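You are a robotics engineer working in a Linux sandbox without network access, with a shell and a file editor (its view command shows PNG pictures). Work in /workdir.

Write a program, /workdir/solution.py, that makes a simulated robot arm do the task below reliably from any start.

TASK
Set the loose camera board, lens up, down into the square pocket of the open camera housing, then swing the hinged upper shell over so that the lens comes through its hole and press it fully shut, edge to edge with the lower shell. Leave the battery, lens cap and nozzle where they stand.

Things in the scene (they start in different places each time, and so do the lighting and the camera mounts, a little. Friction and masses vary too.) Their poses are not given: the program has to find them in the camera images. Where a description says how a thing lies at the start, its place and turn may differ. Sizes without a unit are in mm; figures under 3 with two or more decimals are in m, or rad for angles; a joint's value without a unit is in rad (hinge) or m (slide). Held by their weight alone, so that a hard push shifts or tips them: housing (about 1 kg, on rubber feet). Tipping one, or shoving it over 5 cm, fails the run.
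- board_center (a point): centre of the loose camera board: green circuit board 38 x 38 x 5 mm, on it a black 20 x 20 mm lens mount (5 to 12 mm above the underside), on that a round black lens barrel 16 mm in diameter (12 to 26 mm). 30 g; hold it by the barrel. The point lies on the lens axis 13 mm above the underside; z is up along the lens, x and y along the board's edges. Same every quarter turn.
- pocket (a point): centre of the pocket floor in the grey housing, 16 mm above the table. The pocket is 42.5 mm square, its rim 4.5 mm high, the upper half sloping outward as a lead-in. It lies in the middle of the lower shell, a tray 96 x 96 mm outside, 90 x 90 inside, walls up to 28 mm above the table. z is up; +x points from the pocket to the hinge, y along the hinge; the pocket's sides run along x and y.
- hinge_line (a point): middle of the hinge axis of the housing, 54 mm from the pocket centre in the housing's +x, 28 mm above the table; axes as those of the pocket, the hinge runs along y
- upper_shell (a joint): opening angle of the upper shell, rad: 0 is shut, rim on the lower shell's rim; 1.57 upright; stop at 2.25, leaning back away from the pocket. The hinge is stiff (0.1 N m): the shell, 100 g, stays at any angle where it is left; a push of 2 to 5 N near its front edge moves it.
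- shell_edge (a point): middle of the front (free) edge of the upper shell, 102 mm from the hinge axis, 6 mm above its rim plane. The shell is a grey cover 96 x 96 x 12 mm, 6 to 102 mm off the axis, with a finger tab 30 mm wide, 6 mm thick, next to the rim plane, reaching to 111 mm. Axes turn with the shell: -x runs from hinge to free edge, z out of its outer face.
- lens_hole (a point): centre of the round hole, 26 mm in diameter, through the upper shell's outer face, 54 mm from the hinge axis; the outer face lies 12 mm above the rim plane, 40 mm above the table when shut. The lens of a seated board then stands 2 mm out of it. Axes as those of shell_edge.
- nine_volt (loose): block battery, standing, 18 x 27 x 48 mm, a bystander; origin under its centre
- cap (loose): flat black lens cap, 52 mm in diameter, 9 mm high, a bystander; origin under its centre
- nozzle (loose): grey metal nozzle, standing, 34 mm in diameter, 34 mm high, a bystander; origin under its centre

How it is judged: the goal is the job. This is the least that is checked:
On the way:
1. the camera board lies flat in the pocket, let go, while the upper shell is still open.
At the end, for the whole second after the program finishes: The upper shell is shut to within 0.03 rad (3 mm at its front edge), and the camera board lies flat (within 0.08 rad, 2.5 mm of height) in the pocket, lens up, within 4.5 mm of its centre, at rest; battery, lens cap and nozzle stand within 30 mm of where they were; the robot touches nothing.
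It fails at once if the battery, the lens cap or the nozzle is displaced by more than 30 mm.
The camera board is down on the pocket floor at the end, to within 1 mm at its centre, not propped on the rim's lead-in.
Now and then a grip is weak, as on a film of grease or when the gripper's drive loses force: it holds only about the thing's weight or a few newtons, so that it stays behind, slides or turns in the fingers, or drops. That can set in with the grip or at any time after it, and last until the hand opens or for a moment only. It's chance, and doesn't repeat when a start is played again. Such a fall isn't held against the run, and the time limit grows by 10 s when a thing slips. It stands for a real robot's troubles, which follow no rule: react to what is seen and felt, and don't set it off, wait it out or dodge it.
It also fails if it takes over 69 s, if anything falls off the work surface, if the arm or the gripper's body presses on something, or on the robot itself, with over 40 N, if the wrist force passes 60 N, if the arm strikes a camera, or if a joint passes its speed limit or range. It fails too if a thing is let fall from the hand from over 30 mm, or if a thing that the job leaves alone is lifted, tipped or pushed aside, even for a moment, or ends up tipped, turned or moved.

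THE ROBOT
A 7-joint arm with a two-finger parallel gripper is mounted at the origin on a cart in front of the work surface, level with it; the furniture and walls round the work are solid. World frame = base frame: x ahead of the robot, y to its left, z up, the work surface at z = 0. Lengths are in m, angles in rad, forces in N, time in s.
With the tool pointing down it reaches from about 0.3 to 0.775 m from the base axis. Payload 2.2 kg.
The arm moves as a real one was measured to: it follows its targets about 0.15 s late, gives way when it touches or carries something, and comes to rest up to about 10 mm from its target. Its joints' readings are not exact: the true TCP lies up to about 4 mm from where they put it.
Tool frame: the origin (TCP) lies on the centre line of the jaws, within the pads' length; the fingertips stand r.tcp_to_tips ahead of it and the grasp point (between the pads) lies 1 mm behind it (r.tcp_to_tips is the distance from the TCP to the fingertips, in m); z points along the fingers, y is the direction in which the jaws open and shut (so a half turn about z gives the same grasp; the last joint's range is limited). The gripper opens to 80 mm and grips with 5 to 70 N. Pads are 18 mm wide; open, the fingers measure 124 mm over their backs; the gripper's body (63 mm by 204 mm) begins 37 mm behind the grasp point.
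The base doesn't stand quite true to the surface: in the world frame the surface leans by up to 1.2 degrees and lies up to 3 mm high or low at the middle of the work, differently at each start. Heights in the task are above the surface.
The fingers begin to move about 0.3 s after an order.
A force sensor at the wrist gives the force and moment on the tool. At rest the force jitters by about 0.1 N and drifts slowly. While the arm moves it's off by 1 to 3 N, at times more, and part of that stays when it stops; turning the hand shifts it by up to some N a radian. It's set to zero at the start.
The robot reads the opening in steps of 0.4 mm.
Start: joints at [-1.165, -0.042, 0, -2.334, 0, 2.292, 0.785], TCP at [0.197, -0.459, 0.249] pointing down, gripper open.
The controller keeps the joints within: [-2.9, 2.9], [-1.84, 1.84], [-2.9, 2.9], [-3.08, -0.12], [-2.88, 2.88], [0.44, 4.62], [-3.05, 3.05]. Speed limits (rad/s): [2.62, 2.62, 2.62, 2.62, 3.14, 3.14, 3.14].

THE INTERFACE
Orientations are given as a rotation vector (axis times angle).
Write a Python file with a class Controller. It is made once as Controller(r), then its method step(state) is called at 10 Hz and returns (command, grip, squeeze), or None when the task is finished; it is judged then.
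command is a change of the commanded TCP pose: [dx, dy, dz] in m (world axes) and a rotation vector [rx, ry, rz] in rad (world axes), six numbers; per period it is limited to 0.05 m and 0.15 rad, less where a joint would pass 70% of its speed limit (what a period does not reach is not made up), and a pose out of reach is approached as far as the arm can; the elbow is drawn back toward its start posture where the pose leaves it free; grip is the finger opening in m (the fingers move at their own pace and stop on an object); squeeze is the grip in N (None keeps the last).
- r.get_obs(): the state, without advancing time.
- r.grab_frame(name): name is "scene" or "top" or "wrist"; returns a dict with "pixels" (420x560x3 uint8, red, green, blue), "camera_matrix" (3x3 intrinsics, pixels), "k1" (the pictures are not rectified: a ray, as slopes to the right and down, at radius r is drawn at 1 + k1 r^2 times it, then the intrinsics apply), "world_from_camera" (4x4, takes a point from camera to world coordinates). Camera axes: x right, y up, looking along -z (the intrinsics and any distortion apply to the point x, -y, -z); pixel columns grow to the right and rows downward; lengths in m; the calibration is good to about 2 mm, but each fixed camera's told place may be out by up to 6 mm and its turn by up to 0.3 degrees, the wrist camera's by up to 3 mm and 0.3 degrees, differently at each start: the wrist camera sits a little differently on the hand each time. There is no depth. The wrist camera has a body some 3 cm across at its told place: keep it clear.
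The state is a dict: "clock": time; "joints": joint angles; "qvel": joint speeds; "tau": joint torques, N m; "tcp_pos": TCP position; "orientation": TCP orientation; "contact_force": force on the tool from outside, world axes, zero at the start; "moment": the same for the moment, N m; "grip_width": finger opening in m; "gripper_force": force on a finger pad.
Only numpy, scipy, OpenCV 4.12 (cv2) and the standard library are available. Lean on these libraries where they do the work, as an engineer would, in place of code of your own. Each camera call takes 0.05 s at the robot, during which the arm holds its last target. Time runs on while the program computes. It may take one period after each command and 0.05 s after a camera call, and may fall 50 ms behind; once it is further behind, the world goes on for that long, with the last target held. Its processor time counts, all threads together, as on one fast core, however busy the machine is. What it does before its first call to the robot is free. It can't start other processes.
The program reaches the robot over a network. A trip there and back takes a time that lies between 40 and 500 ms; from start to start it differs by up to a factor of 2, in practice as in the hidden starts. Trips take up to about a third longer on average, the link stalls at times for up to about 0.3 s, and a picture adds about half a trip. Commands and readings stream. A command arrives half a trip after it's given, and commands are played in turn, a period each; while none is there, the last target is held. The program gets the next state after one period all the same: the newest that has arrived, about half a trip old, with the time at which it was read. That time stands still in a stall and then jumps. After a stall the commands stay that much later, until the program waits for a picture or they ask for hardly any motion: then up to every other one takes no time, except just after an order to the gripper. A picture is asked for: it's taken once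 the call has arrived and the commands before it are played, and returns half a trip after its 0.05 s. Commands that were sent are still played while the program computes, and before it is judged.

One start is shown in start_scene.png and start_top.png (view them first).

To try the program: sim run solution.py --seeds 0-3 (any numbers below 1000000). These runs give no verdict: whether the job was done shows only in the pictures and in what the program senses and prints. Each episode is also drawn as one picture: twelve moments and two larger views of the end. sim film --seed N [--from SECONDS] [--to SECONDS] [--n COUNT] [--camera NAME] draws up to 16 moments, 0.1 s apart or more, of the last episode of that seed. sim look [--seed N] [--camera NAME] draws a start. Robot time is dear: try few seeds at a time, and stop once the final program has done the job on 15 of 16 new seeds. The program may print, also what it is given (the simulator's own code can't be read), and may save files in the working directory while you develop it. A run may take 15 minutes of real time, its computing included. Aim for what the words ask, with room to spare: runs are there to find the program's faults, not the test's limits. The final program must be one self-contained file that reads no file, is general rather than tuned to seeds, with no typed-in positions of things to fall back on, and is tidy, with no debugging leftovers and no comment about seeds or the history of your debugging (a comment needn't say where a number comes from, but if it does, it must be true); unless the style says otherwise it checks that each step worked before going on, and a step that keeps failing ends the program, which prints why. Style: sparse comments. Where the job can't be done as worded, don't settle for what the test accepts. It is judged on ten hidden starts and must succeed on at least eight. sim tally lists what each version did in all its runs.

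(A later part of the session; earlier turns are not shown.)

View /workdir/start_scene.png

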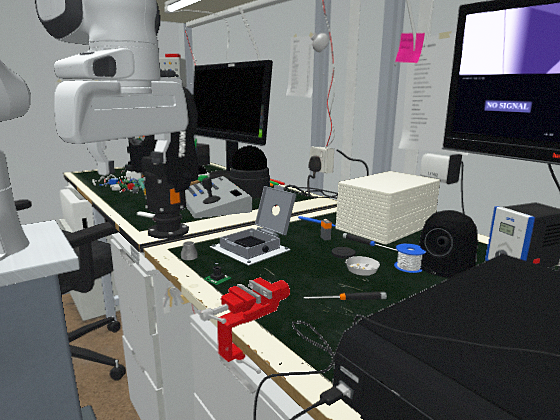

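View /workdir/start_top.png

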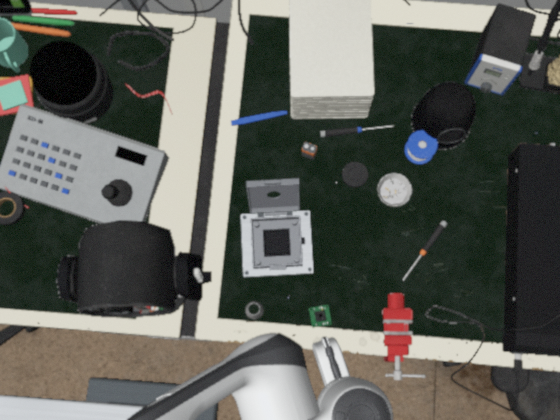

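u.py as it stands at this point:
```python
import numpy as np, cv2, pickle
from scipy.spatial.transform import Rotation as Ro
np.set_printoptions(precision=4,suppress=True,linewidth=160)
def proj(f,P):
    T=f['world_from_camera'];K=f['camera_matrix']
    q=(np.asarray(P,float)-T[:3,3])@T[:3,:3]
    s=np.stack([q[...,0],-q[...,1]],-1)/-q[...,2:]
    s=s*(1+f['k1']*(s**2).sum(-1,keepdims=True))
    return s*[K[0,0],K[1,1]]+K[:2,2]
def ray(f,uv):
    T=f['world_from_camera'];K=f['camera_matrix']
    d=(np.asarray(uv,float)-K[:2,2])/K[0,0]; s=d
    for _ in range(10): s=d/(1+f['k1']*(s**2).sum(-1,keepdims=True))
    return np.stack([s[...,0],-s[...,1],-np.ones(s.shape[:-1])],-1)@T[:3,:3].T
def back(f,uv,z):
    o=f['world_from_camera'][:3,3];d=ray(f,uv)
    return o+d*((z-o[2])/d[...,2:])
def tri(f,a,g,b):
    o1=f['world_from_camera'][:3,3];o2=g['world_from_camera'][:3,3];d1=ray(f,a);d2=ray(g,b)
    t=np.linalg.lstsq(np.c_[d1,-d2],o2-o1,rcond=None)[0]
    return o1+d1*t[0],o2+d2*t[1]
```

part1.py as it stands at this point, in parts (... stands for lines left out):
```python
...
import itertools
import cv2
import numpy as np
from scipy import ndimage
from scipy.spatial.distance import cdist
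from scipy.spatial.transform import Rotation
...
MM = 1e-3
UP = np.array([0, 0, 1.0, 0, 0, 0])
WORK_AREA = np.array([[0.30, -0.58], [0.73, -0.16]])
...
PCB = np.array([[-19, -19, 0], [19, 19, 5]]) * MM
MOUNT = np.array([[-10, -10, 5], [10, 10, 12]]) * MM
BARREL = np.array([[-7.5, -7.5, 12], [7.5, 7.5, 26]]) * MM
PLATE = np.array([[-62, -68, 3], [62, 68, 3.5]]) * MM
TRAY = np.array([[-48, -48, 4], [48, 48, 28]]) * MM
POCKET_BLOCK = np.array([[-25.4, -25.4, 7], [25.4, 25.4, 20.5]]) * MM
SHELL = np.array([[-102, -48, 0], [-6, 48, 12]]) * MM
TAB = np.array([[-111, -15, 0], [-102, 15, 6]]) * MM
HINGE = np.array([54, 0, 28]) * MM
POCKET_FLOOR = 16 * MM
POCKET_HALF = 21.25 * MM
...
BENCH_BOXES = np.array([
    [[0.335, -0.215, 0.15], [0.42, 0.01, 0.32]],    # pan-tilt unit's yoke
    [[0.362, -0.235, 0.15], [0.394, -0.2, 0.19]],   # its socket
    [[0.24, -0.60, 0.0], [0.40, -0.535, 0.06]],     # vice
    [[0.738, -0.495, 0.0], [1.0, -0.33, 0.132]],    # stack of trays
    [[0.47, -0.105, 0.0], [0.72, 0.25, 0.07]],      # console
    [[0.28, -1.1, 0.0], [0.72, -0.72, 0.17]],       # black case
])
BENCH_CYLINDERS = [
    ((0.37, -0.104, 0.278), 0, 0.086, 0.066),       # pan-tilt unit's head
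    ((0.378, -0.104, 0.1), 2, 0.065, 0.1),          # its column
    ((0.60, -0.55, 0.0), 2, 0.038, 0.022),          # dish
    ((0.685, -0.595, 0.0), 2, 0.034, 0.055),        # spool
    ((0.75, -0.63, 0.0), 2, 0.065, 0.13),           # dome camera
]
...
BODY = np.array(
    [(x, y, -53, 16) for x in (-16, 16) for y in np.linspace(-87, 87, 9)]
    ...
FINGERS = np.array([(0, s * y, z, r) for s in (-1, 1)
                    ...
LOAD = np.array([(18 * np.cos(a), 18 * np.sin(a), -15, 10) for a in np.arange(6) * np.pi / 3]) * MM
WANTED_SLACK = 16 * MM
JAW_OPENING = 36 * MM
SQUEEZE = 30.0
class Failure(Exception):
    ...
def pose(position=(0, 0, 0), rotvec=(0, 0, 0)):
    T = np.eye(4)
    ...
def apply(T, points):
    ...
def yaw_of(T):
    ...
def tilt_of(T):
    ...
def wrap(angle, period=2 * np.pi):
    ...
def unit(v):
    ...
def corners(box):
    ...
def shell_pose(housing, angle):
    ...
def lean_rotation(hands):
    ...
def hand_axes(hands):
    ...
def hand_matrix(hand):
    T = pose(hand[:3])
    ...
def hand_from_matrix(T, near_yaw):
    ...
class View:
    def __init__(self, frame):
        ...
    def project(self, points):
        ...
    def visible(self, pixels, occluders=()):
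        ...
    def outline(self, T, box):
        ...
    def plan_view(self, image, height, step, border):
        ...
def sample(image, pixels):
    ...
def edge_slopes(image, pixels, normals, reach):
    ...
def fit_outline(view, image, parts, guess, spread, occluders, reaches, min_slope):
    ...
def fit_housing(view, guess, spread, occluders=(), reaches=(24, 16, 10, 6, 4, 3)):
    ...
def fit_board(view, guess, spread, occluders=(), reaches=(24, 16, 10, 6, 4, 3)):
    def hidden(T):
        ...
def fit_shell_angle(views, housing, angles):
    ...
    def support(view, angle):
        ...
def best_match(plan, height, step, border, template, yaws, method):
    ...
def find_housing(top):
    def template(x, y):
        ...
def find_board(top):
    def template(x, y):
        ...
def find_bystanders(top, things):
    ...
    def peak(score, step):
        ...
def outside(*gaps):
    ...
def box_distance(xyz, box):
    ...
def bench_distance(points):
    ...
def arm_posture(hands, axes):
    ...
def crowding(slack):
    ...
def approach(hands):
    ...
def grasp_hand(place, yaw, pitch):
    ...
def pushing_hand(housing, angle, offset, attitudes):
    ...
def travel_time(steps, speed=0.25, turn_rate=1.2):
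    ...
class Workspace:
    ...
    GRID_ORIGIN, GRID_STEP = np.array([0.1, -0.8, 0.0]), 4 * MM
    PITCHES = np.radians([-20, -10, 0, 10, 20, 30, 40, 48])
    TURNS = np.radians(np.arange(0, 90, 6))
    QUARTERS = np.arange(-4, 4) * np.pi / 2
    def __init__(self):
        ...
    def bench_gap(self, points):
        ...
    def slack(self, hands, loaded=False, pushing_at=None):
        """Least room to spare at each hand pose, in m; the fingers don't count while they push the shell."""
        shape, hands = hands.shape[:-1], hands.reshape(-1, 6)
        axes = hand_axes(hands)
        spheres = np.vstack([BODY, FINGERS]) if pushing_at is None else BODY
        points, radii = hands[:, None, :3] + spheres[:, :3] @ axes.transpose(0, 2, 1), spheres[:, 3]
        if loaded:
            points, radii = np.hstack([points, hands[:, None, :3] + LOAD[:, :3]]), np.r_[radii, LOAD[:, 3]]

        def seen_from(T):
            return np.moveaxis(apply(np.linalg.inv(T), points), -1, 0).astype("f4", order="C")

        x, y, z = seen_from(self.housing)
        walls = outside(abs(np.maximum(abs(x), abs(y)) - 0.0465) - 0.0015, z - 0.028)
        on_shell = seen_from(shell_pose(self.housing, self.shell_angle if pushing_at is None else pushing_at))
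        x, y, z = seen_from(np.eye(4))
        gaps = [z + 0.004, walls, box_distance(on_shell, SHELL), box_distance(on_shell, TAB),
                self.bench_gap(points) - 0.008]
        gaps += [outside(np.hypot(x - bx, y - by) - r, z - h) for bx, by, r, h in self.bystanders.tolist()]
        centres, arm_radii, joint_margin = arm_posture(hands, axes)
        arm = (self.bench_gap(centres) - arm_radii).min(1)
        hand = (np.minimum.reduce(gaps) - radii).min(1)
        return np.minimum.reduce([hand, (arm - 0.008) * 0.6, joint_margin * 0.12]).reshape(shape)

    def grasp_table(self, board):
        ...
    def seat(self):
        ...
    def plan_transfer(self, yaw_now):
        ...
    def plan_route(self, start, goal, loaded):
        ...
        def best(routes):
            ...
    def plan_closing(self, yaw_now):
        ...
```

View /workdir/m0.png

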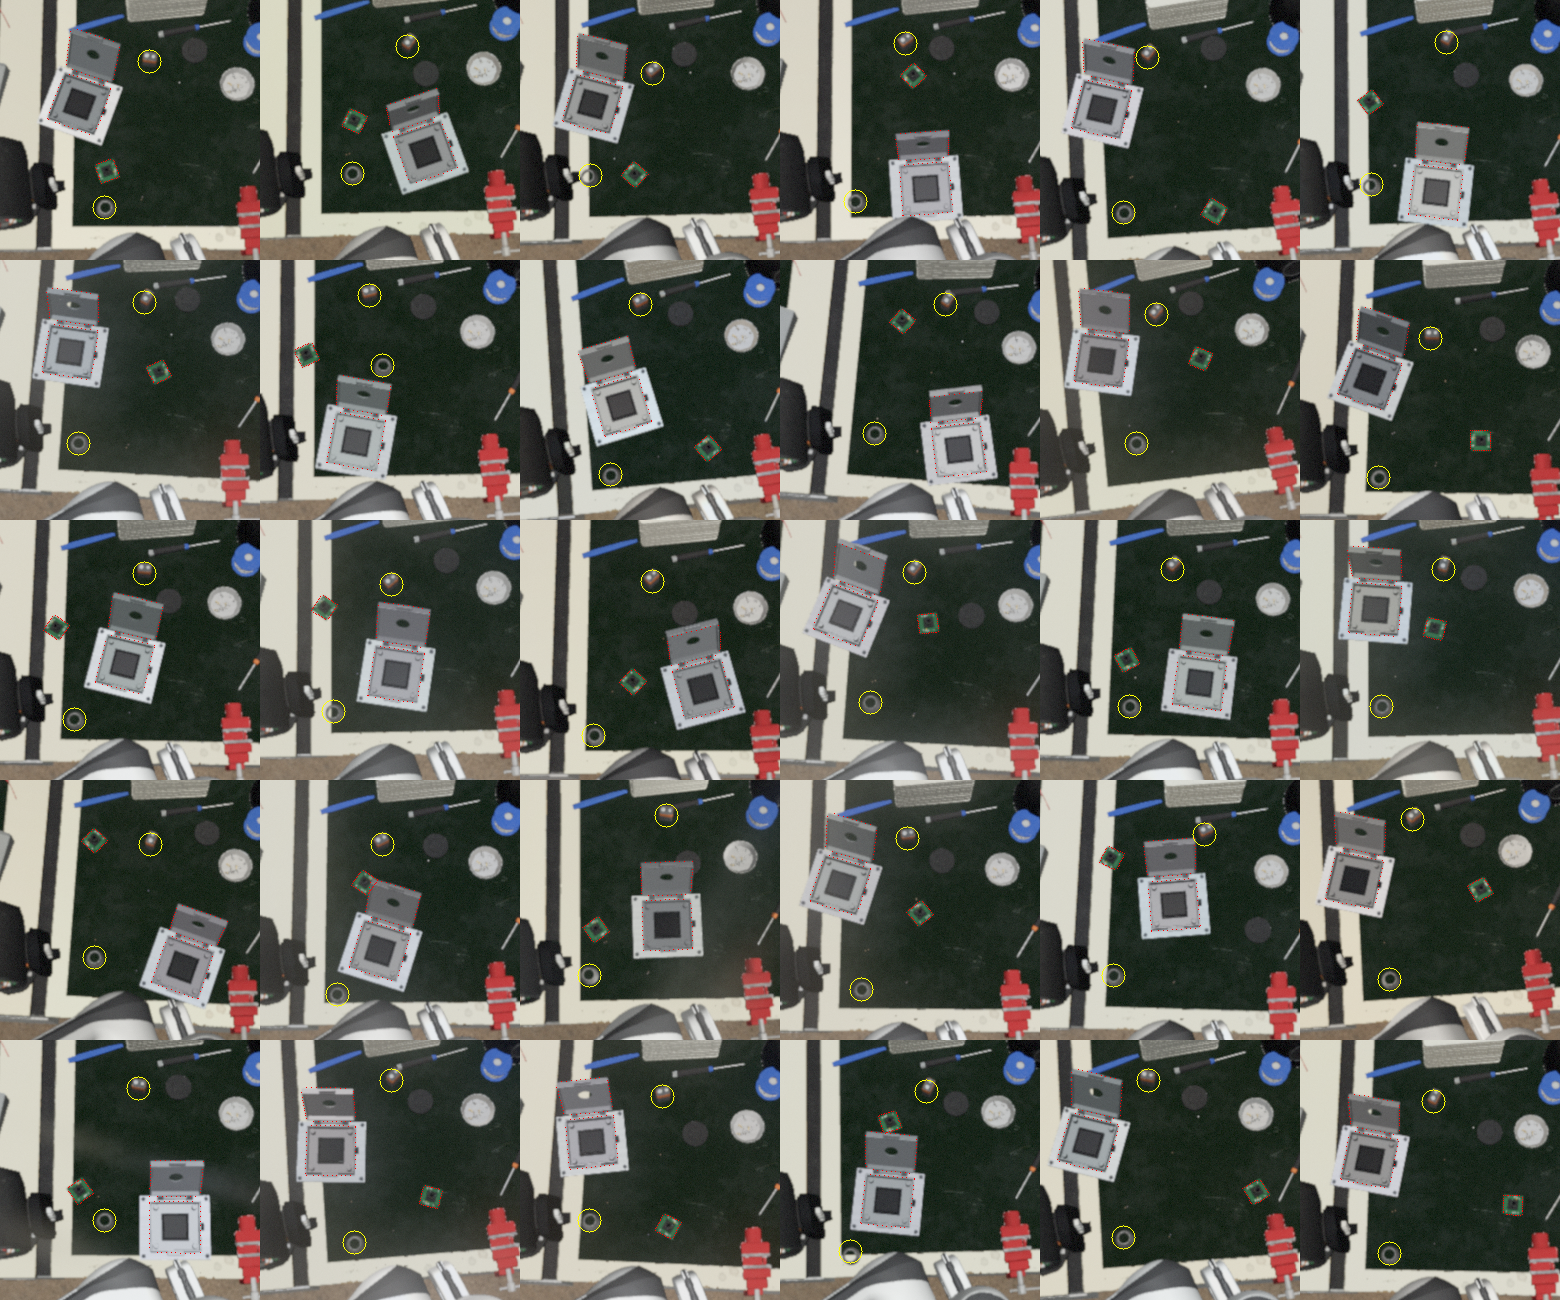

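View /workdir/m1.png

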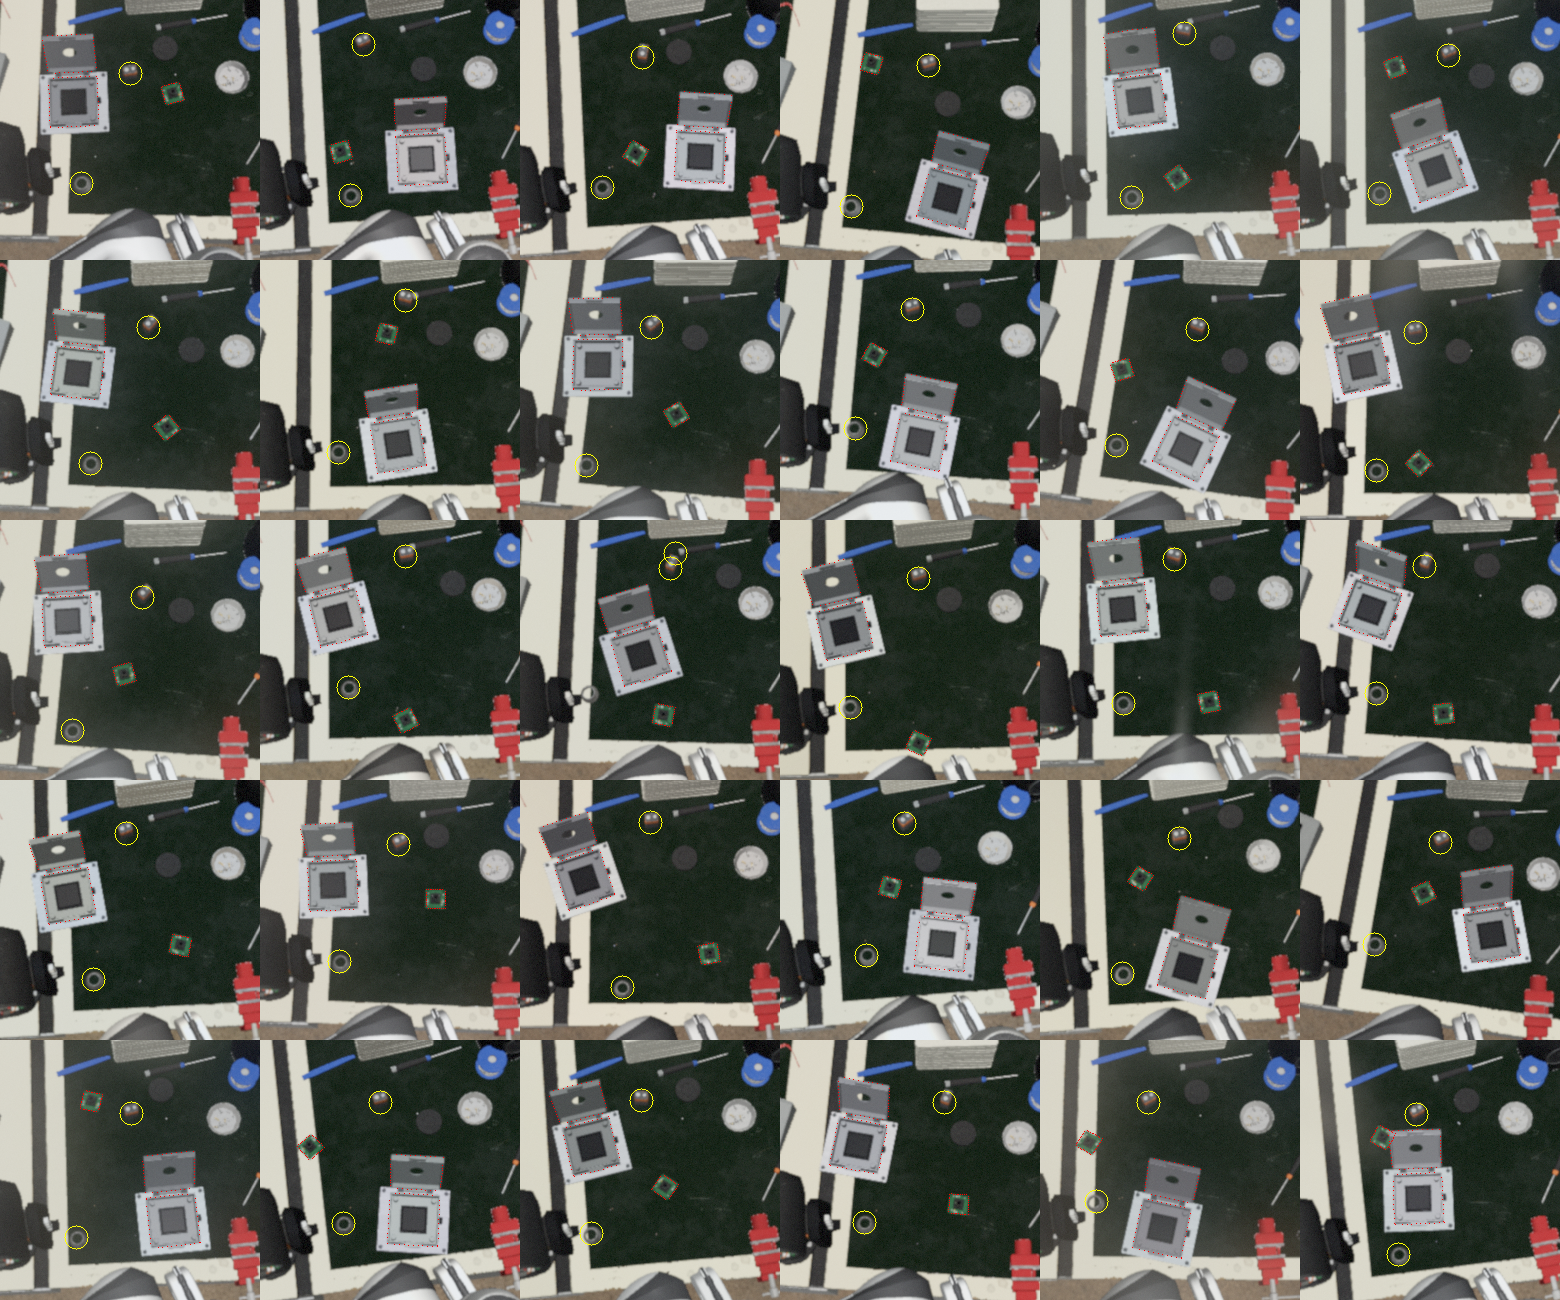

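```bash
cd /workdir; python3 a3.py 1 | tail -5 | head -2; cat > a5.py <<'E'
import pickle,time
src=open('part1.py').read().replace("        return np.minimum.reduce([hand, (arm","        self.dbg=np.array([(g-radii).min(1) for g in gaps]+[arm,joint_margin])\n        return np.minimum.reduce([hand, (arm")
exec(src)
np.set_printoptions(precision=2,suppress=True,linewidth=200)
W=Workspace();W.PITCHES=np.radians(np.arange(-30,56,5));W.TURNS=np.radians(np.arange(0,90,4.5))
N='table wall shell tab bench batt nozz arm joint'.split()
def best(T):
    h,c=W.grasp_table(T);i=np.unravel_index(c.argmin(),c.shape);s=W.slack(approach(h[i])).min();d=W.dbg.min(1)
    return '%3d p%3d y%5.2f %5s%3d arm%3d j%.2f |'%(1e3*s,round(np.degrees(W.PITCHES[i[1]])),h[i][5],N[d[:7].argmin()],1e3*d[:7].min(),1e3*d[7],d[8])
for i,s in enumerate(pickle.load(open('d/S.pkl','rb'))):
    W.housing,W.board,W.shell_angle,W.bystanders=s
    a,b,p=W.plan_transfer(-1.165);sl=(1e3*W.slack(approach(np.array([a,b]))).min(0)).round()
    if sl.min()>=8: continue
    print('%2d'%i,'%3d %3d'%tuple(sl),'pick',best(W.board),'put',best(W.seat()),end='');W.shell_angle=2.22;print('open',best(W.seat()),end='');W.shell_angle=1.6;print('up',best(W.board))
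E
OMP_NUM_THREADS=1 python3 a5.py
```

```text
[ 2.5382e+01  8.6980e+00  7.2865e+00  6.1506e+01  6.7775e+01  4.4249e+00  6.2715e+01 -1.3121e+12  4.3841e-01 -4.3378e-01  2.7130e-03 -5.4492e-03  1.3638e-02
  3.1742e-01] [[-0.0002  0.0034  0.0006  0.0107  0.0003 -0.    ]
 1   1   5 pick   1 p 15 y 1.45 shell  1 arm 10 j0.54 | put  16 p -5 y-2.52  wall 19 arm 34 j0.39 |open  16 p -5 y-2.52  wall 19 arm 34 j0.39 |up   2 p 15 y 1.37 shell  3 arm 11 j0.52 |
 2  23   3 pick  14 p-25 y-2.12 table 23 arm 32 j0.51 | put   3 p 50 y 0.81 bench  3 arm 17 j0.68 |open   6 p 45 y 0.97  batt  6 arm 24 j0.76 |up  14 p-25 y-2.12 table 23 arm 32 j0.51 |
 4  17  -4 pick  21 p -5 y-2.18 bench 21 arm 48 j0.33 | put  10 p 55 y 0.80 shell 10 arm 26 j0.61 |open  13 p 55 y 0.88 shell 13 arm 32 j0.69 |up  21 p -5 y-2.18 bench 21 arm 48 j0.33 |
 7   0   9 pick   2 p 30 y 1.14 shell  2 arm 11 j0.61 | put  17 p 35 y 0.59 shell 23 arm 37 j0.49 |open  16 p-30 y-2.39 shell 20 arm 35 j0.48 |up   5 p 35 y 1.85 shell  8 arm 16 j0.58 |
 9   1   7 pick   1 p-20 y-2.26 bench  1 arm 11 j0.56 | put  15 p -5 y-2.56 bench 15 arm 49 j0.35 |open  19 p -5 y-2.48 bench 19 arm 50 j0.36 |up   1 p-20 y-2.26 bench  1 arm 11 j0.56 |
10  10   7 pick  21 p-10 y-2.09 table 21 arm 44 j0.49 | put  13 p 50 y 0.85 shell 13 arm 32 j0.74 |open  14 p 50 y 0.85  batt 15 arm 32 j0.74 |up  21 p-10 y-2.09 table 21 arm 44 j0.49 |
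11  23   0 pick  16 p  0 y-1.57 bench 20 arm 35 j0.39 | put   2 p 55 y 0.85 bench  2 arm 22 j0.65 |open   7 p 55 y 0.93 shell  7 arm 32 j0.74 |up  16 p  0 y-1.57 bench 20 arm 35 j0.39 |
13   7  23 pick   6 p 35 y 1.67 shell  7 arm 19 j0.67 | put  19 p-25 y-2.69  wall 22 arm 40 j0.33 |open  14 p-20 y-2.37 shell 14 arm 33 j0.42 |up   8 p 35 y 1.43 shell 10 arm 21 j0.86 |
14   0  19 pick   7 p 40 y 0.39 bench  7 arm 25 j0.46 | put  18 p  0 y-2.74  wall 18 arm 39 j0.19 |open  18 p  0 y-2.74  wall 18 arm 39 j0.19 |up   7 p 45 y 0.31 bench  7 arm 27 j0.32 |
15  23   0 pick  14 p-15 y-1.55  batt 14 arm 32 j0.53 | put   3 p 55 y 0.85 shell  3 arm 19 j0.64 |open   7 p 55 y 0.93 shell  7 arm 29 j0.72 |up  14 p-15 y-1.55  batt 14 arm 32 j0.53 |
18   3   1 pick   3 p 35 y 0.87 bench 13 arm 14 j0.63 | put  12 p-10 y 2.53 bench 12 arm 30 j0.12 |open  14 p -5 y 2.22 bench 15 arm 32 j0.24 |up   3 p 35 y 0.87 bench 13 arm 14 j0.63 |
19  -6  13 pick   0 p 25 y 2.84 shell  9 arm  9 j0.22 | put  15 p-25 y-2.58 shell 15 arm 33 j0.36 |open  15 p-25 y-2.51 shell 17 arm 33 j0.39 |up   6 p 25 y 2.37  batt  8 arm 19 j0.24 |
21  23   7 pick  16 p-15 y-2.36 table 22 arm 34 j0.46 | put   7 p 55 y 0.80 bench  7 arm 19 j0.60 |open  13 p 55 y 0.88 shell 13 arm 32 j0.69 |up  16 p-15 y-2.36 table 22 arm 34 j0.46 |
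22  -1  17 pick   0 p 20 y 1.53 shell  0 arm  6 j0.67 | put  16 p-20 y-2.65  wall 20 arm 35 j0.36 |open  14 p-15 y-2.25 shell 20 arm 32 j0.50 |up   0 p 20 y 1.53 shell  6 arm  6 j0.67 |
23   9   6 pick  18 p  0 y-2.71 table 20 arm 43 j0.16 | put   6 p 55 y 0.83 bench  6 arm 23 j0.62 |open  13 p 55 y 0.91 shell 13 arm 32 j0.71 |up  18 p  0 y-2.71 table 20 arm 43 j0.16 |
24   7  12 pick   7 p 40 y 2.18 bench  7 arm 23 j0.62 | put  15 p -5 y-2.60 bench 15 arm 34 j0.31 |open  18 p -5 y-2.52 bench 19 arm 38 j0.32 |up   7 p 40 y 1.16 shell  7 arm 24 j0.75 |
25   6   4 pick  21 p  5 y 1.22 table 21 arm 45 j0.46 | put  15 p 55 y 0.85 bench 15 arm 39 j0.69 |open  16 p 45 y 1.00 shell 16 arm 39 j0.80 |up  21 p  5 y 1.22 table 21 arm 45 j0.46 |
27   2  -1 pick   4 p-15 y-0.52 shell  9 arm 15 j0.31 | put  17 p-30 y-2.48 bench 19 arm 36 j0.46 |open  17 p-30 y-2.48 bench 19 arm 36 j0.46 |up   8 p-15 y-0.92  batt  9 arm 22 j0.35 |
28  17  -5 pick  15 p  0 y 0.04 bench 15 arm 89 j0.58 | put   6 p 55 y 0.85 shell  6 arm 18 j0.63 |open   7 p 55 y 0.93 shell  7 arm 27 j0.71 |up  15 p  0 y 0.04 bench 15 arm 89 j0.58 |
29  14  -3 pick  19 p  0 y 0.00 bench 19 arm 76 j0.54 | put   7 p 55 y 0.93 bench  7 arm 30 j0.74 |open  13 p 55 y 1.01 shell 13 arm 40 j0.82 |up  19 p  0 y 0.00 bench 19 arm 76 j0.54 |
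30   8   6 pick  18 p-10 y-1.31 table 21 arm 38 j0.27 | put   8 p 40 y 1.08 shell  9 arm 22 j0.75 |open  11 p 40 y 1.15  batt 11 arm 31 j0.79 |up  18 p-10 y-1.31 table 21 arm 38 j0.27 |
33  -1   7 pick  -1 p 35 y 0.93 bench -1 arm  6 j0.63 | put  14 p-15 y-3.24 bench 14 arm 43 j0.13 |open  16 p -5 y-2.69 bench 20 arm 34 j0.32 |up  -1 p 35 y 0.93 bench -1 arm  6 j0.63 |
35   4  22 pick   3 p 25 y 0.90 shell  4 arm 14 j0.60 | put  17 p-20 y-2.60  wall 20 arm 37 j0.33 |open  17 p-20 y-2.60  wall 20 arm 37 j0.33 |up   4 p-30 y-2.24  batt  6 arm 15 j0.64 |
36   7   7 pick  17 p-10 y-2.44 table 21 arm 37 j0.38 | put  14 p 55 y 0.95 shell 14 arm 38 j0.77 |open  17 p 50 y 1.03 bench 17 arm 41 j0.88 |up  17 p-10 y-2.44 table 21 arm 37 j0.38 |
37   4  14 pick   9 p-30 y-2.23  batt 10 arm 24 j0.48 | put  17 p-20 y-2.61  wall 20 arm 37 j0.32 |open  17 p-20 y-2.61  wall 20 arm 37 j0.32 |up  11 p 40 y 0.92  batt 11 arm 26 j0.43 |
39   4  13 pick   4 p-20 y-1.69  batt  4 arm 18 j0.66 | put  17 p-20 y-2.73  wall 21 arm 37 j0.27 |open  17 p-20 y-2.73  wall 21 arm 37 j0.27 |up  11 p-30 y-1.14 shell 12 arm 26 j0.45 |
47  13   4 pick  16 p-15 y-1.40 table 22 arm 34 j0.57 | put   3 p 55 y 0.82 bench  3 arm 16 j0.60 |open  12 p 55 y 0.90 bench 13 arm 28 j0.69 |up  16 p-15 y-1.40 table 22 arm 34 j0.57 |
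49   6  10 pick  15 p -5 y-1.57 table 21 arm 33 j0.64 | put  17 p 50 y 1.03 shell 17 arm 37 j0.87 |open  14 p 40 y 1.18 shell 14 arm 32 j0.80 |up  15 p -5 y-1.57 table 21 arm 33 j0.64 |
51   6  20 pick   7 p 10 y 1.69 shell 10 arm 20 j0.62 | put  19 p-10 y-2.79 bench 19 arm 43 j0.31 |open  15 p -5 y-2.64 shell 16 arm 33 j0.35 |up   8 p 15 y 1.30 shell  8 arm 26 j0.61 |
54   1  17 pick   1 p-30 y-2.38  batt  3 arm 10 j0.55 | put  20 p -5 y-2.62  wall 20 arm 42 j0.34 |open  20 p -5 y-2.62  wall 20 arm 42 j0.34 |up   1 p-30 y-2.38  batt  3 arm 10 j0.55 |
57  17   6 pick  20 p -5 y-1.57 table 21 arm 41 j0.53 | put  15 p 55 y 0.91  wall 15 arm 33 j0.72 |open  16 p 50 y 0.98 shell 18 arm 36 j0.84 |up  20 p -5 y-1.57 table 21 arm 41 j0.53 |
59  -7  10 pick  -3 p-20 y-0.06  batt  3 arm  2 j0.29 | put  16 p-25 y-2.52 bench 21 arm 35 j0.40 |open  16 p-25 y-2.52 bench 21 arm 35 j0.40 |up   1 p-25 y-0.69  batt  3 arm 10 j0.08 |
```

```bash
cd /workdir; (cat pbase.py; cat <<'E'
    def main(s):
        s.grip=.036;c=s.r.grab_frame('scene')['world_from_camera'][:3,3];p=np.array([.2,-.69,c[2]-.045]);a=np.arctan2(c[1]-p[1],c[0]-p[0])
        yield from s.move(p,[a,0,0]); s.snap('scene','top','wrist')
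        yield from s.move(p,[a+1.571,0,0]); s.snap('scene')
        yield from s.move([.5,-.45,.2],[.9,-.6,0]); s.snap('scene','top')
NAME='p4'
E
) > probe4.py; sed -i 's/\[.9,-.6,0\]/[.9,.6,0]/' probe4.py; sim run probe4.py --seeds 0; for s in $(seq 0 23); do p=$(sim look --seed $s --camera wrist | awk '{print $2}'); mv $p looks/wrist_$s.png; done
cat > a6.py <<'E'
from part1 import *
import pickle
L,F=pickle.load(open('d/p4.pkl','rb'));I=[]
for k,n in((0,'scene'),(1,'scene'),(2,'scene'),(2,'top')):
    f=F[k][n];st=F[k]['st'];v=View(f);T=pose(st['tcp_pos'],st['orientation']);h=hand_from_matrix(T,0)[None]
    c,r,_=arm_posture(h,hand_axes(h));S=np.vstack([BODY,FINGERS]);P=np.vstack([apply(T,S[:,:3]),c[0]]);R=np.r_[S[:,3],r]
    m=cv2.resize(f['pixels'][...,::-1],None,fx=3,fy=3,interpolation=cv2.INTER_CUBIC);M=np.zeros(m.shape[:2],'u1');U=unit(np.random.randn(600,3))
    for p,r in zip(P,R): cv2.fillConvexPoly(M,cv2.convexHull((v.project(p+r*U)*3+1).astype('i4')),1)
    cv2.drawContours(m,cv2.findContours(M,cv2.RETR_LIST,1)[0],-1,(0,0,255))
    u=(v.project(apply(T,np.array([0,0,-.08 if k<2 else -.2])))*3).astype(int);m=np.pad(m,((500,500),(500,500),(0,0)));I.append(m[u[1]+150:u[1]+850,u[0]+50:u[0]+850])
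cv2.imwrite('m.png',np.vstack([np.hstack(I[:2]),np.hstack(I[2:])]))
W=[cv2.imread(f'looks/wrist_{i}.png')[310:] for i in range(24)];W=[np.hstack([w[:,:130],w[:,360:]]) for w in W]
cv2.imwrite('m1.png',cv2.resize(np.vstack([np.hstack(W[i*4:i*4+4]) for i in range(6)]),None,fx=1.25,fy=1.25))
for w in W:
    print([cv2.minMaxLoc(cv2.matchTemplate(w[:,a-20:b+20,1],W[0][40:85,a:b,1],cv2.TM_CCOEFF_NORMED))[3] for a,b in((22,80),(175,235))],end='')
E
python3 a6.py
```

View /workdir/m.png

View /workdir/m1.png

```text
seed 0: ran (11.79 s)
  peaks (forces smoothed over 0.04 s; joint_speed as a share of its limit): {'wrist_N': 0.9, 'joint_speed': 0.34}
  printed:
    2.5 [ 0.2    -0.69    0.2588] err [-1.3612  2.6746  0.2024] [-0.0181  0.0147  0.0158] [-1.2181  0.5764 -0.0872 -1.4241  0.0314  2.0121  1.4791] [ 1.2628 -1.02   -0.0122]
    6.2 [ 0.2    -0.69    0.2588] err [1.0913 2.9038 0.4712] [-0.0134 -0.0075 -0.0151] [-1.3755  0.578   0.1158 -1.4229 -0.0663  2.0121 -0.0077] [-1.8208 -0.2978  0.0428]
    9.8 [ 0.5  -0.45  0.2 ] err [-2.8243  0.1137 -1.0153] [-0.0194  0.0117 -0.0141] [-1.2457  0.622   0.457  -1.6288  0.3542  2.0725 -1.1455] [-2.2722 -2.5542 -1.2463]
seed 0 drawn, picture: /workdir/pics/film_5_0.png
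1 run
[(20, 40), (20, 40)][(9, 37), (7, 38)][(22, 36), (15, 40)][(15, 34), (18, 35)][(21, 24), (13, 24)][(20, 21), (18, 22)][(16, 37), (22, 38)][(12, 33), (13, 34)][(12, 34), (11, 38)][(20, 33), (21, 35)][(14, 34), (5, 35)][(23, 37), (15, 39)][(12, 32), (18, 34)][(20, 35), (23, 37)][(20, 38), (18, 39)][(3, 33), (8, 36)][(13, 40), (14, 43)][(9, 29), (17, 33)][(16, 42), (19, 45)][(12, 33), (9, 37)][(15, 34), (12, 64)][(15, 30), (17, 32)][(21, 33), (15, 34)][(13, 39), (19, 42)]
```

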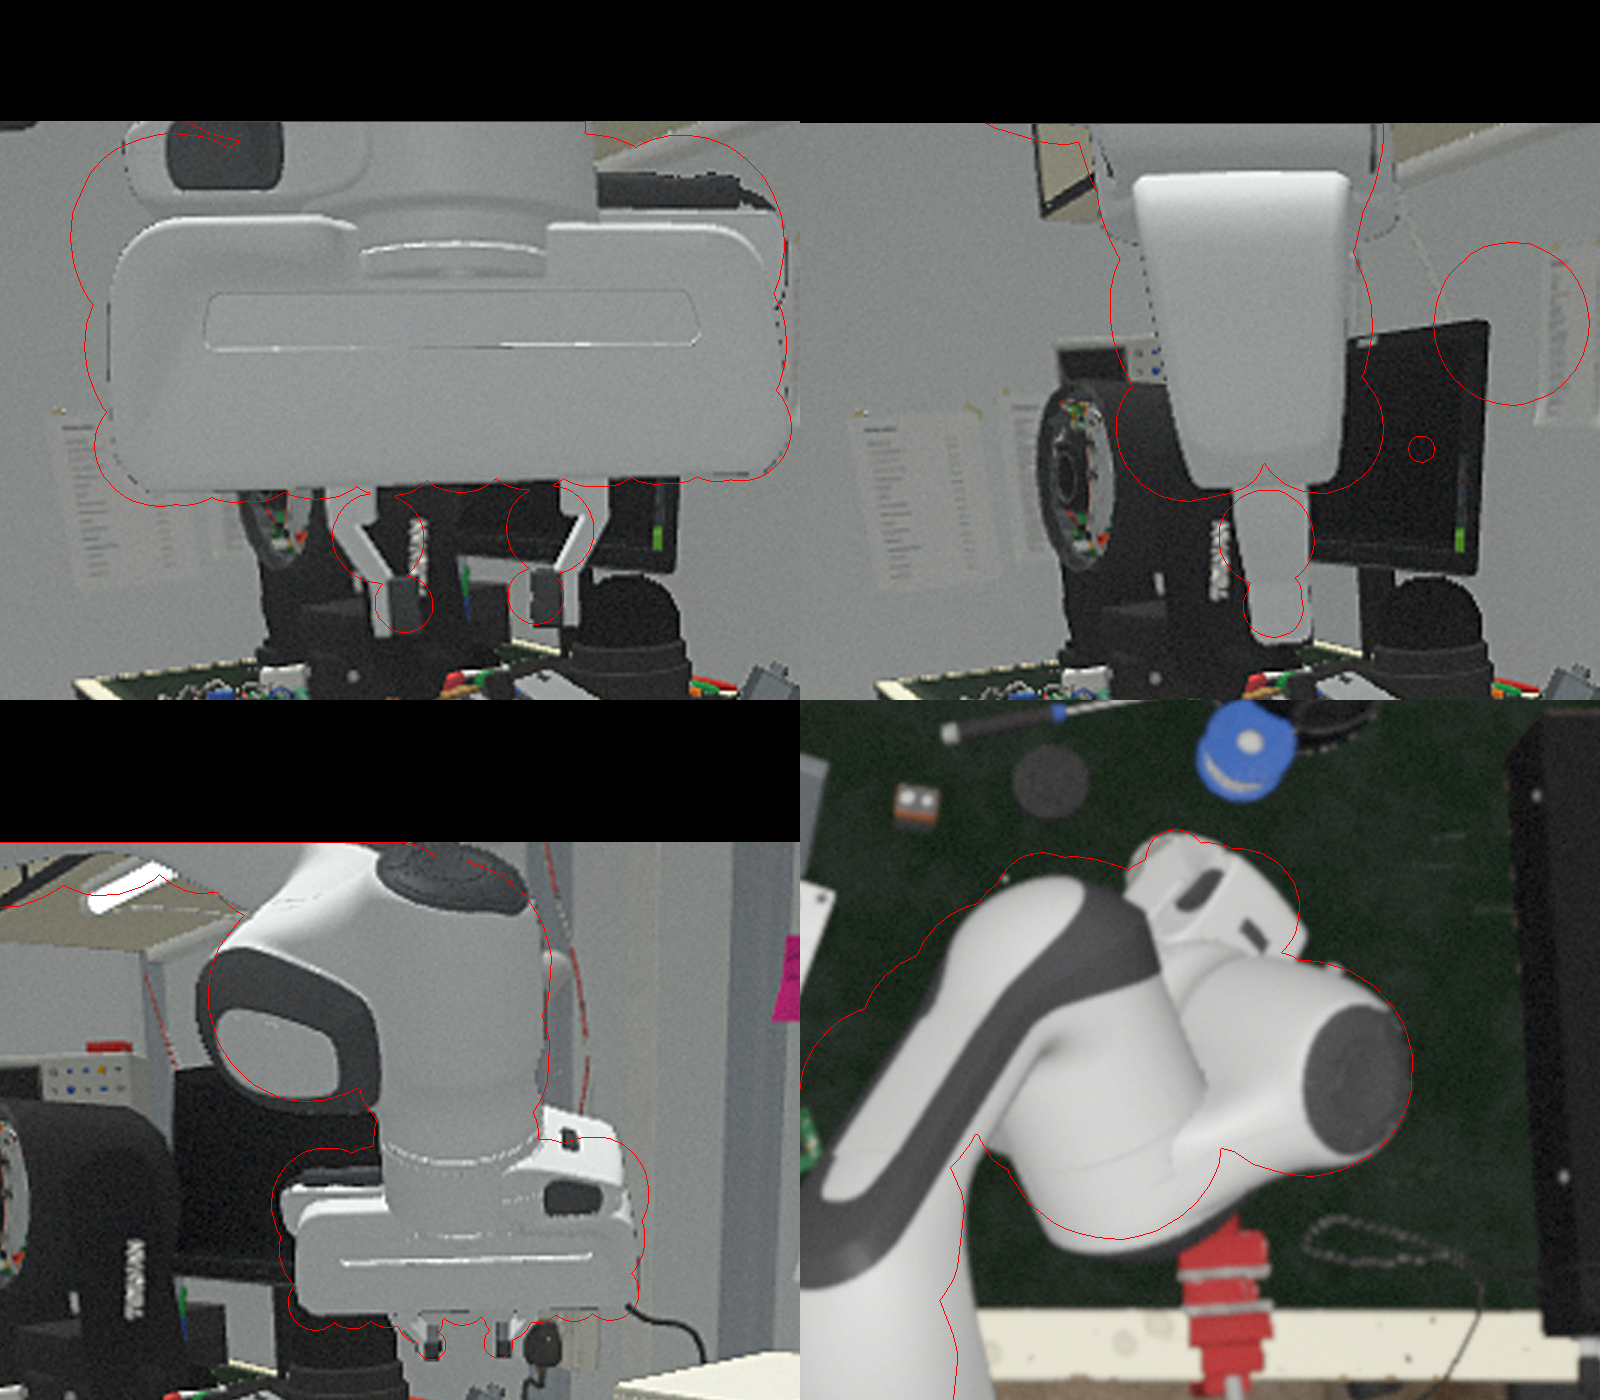

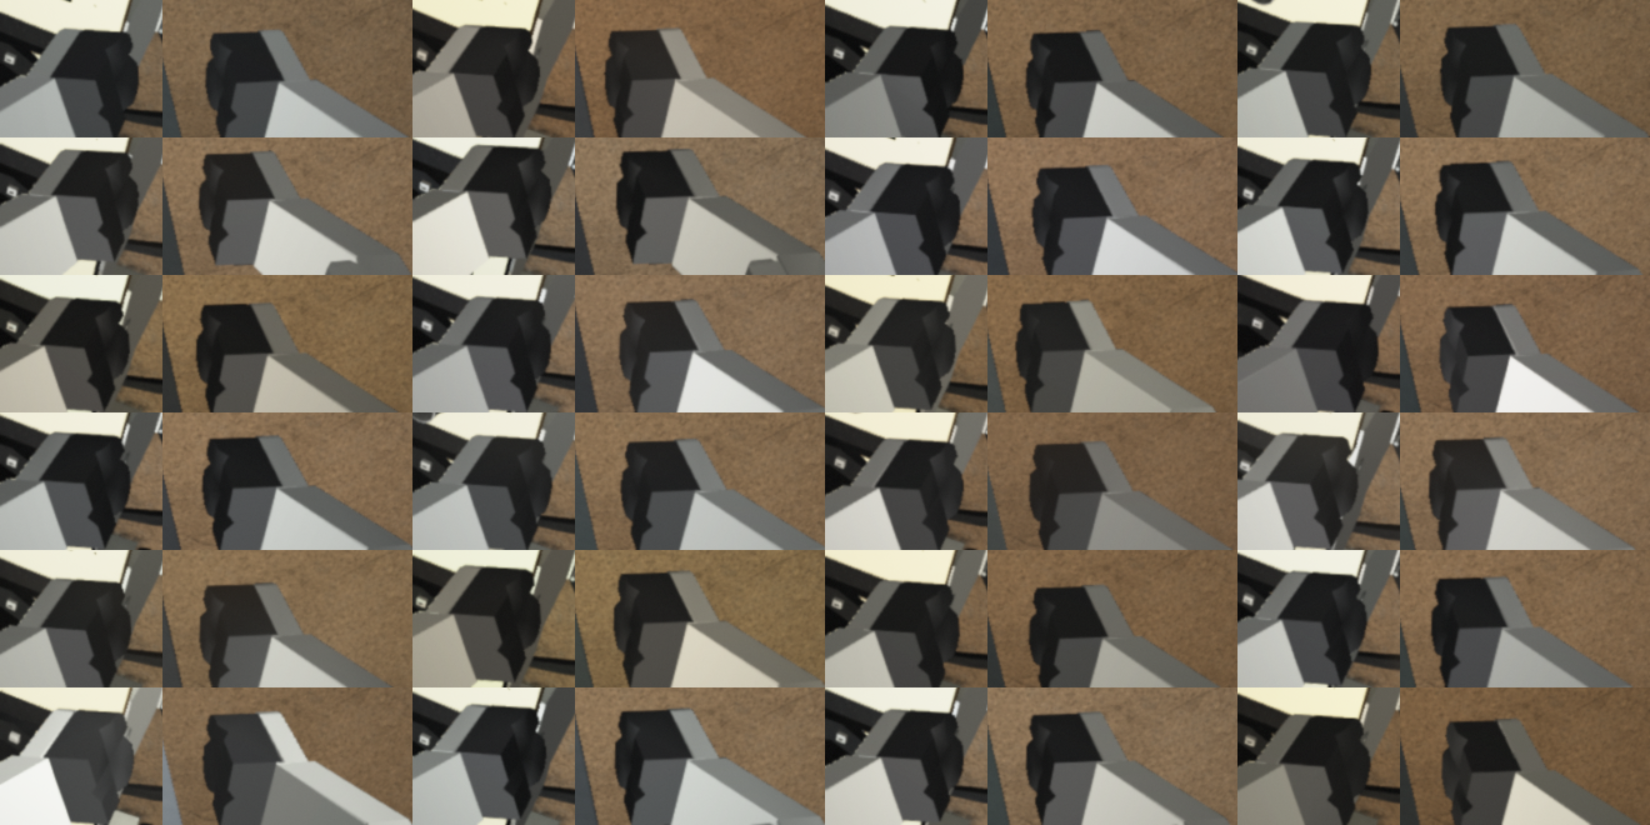

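```bash
cd /workdir; for s in $(seq 24 59); do p=$(sim look --seed $s --camera wrist | awk '{print $2}'); mv $p looks/wrist_$s.png; done
cat > a7.py <<'E'
from u import *
D=pickle.load(open('d/p0_0.pkl','rb'));st=D['st'];T=np.eye(4);T[:3,:3]=Ro.from_rotvec(st['orientation']).as_matrix();T[:3,3]=st['tcp_pos']
f=dict(D['wrist']);f['world_from_camera']=np.linalg.inv(T)@f['world_from_camera']
v,u=np.mgrid[-14:15,-14:15];O=[];I=[]
for i in range(60):
    m=cv2.imread(f'looks/wrist_{i}.png');g=np.log(cv2.GaussianBlur(m.mean(2).astype('f4'),(0,0),.7)+10);o=[]
    for s,(c,r) in((-1,(43,364)),(1,(456,367))):
        a=np.degrees(np.arctan2(v,s*u));inner=110 if s<0 else 104
        K=np.select([(a>50)&(a<inner),a>=inner,a<-115],[1,.5,0],np.nan)
        R=cv2.matchTemplate(g[r-36:r+37,c-36:c+37],np.nan_to_num(K).astype('f4'),cv2.TM_CCOEFF_NORMED,mask=np.isfinite(K).astype('u1'))
        _,sc,_,p=cv2.minMaxLoc(R);o+=[p[0]+c-22,p[1]+r-22,sc];m[o[-2],o[-3]]=(0,0,255);I.append(m[r-30:r+30,c-30:c+30])
    O.append(o)
O=np.array(O);print(O.mean(0),O.std(0),O.min(0),O.max(0));M=O.mean(0)
a,b=ray(f,M[:2]),ray(f,M[3:5]);o=f['world_from_camera'][:3,3];t=-2*o[1]/(a[1]+b[1]);print((o+a*t)*1e3,(o+b*t)*1e3)
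cv2.imwrite('m1.png',cv2.resize(np.vstack([np.hstack(I[i*12:i*12+12]) for i in range(10)]),None,fx=2,fy=2,interpolation=0))
E
python3 a7.py
```

View /workdir/m1.png

```text
[ 39.0667 363.65     0.98   446.7833 368.0667   0.9805] [4.9053 5.7788 0.0109 5.0731 5.9996 0.0059] [ 26.     352.       0.9174 436.     357.       0.961 ] [ 48.     374.       0.9866 457.     380.       0.9863]
[  8.5874 -47.7424  -9.874 ] [ 8.6407 47.7424 -9.8916]
```

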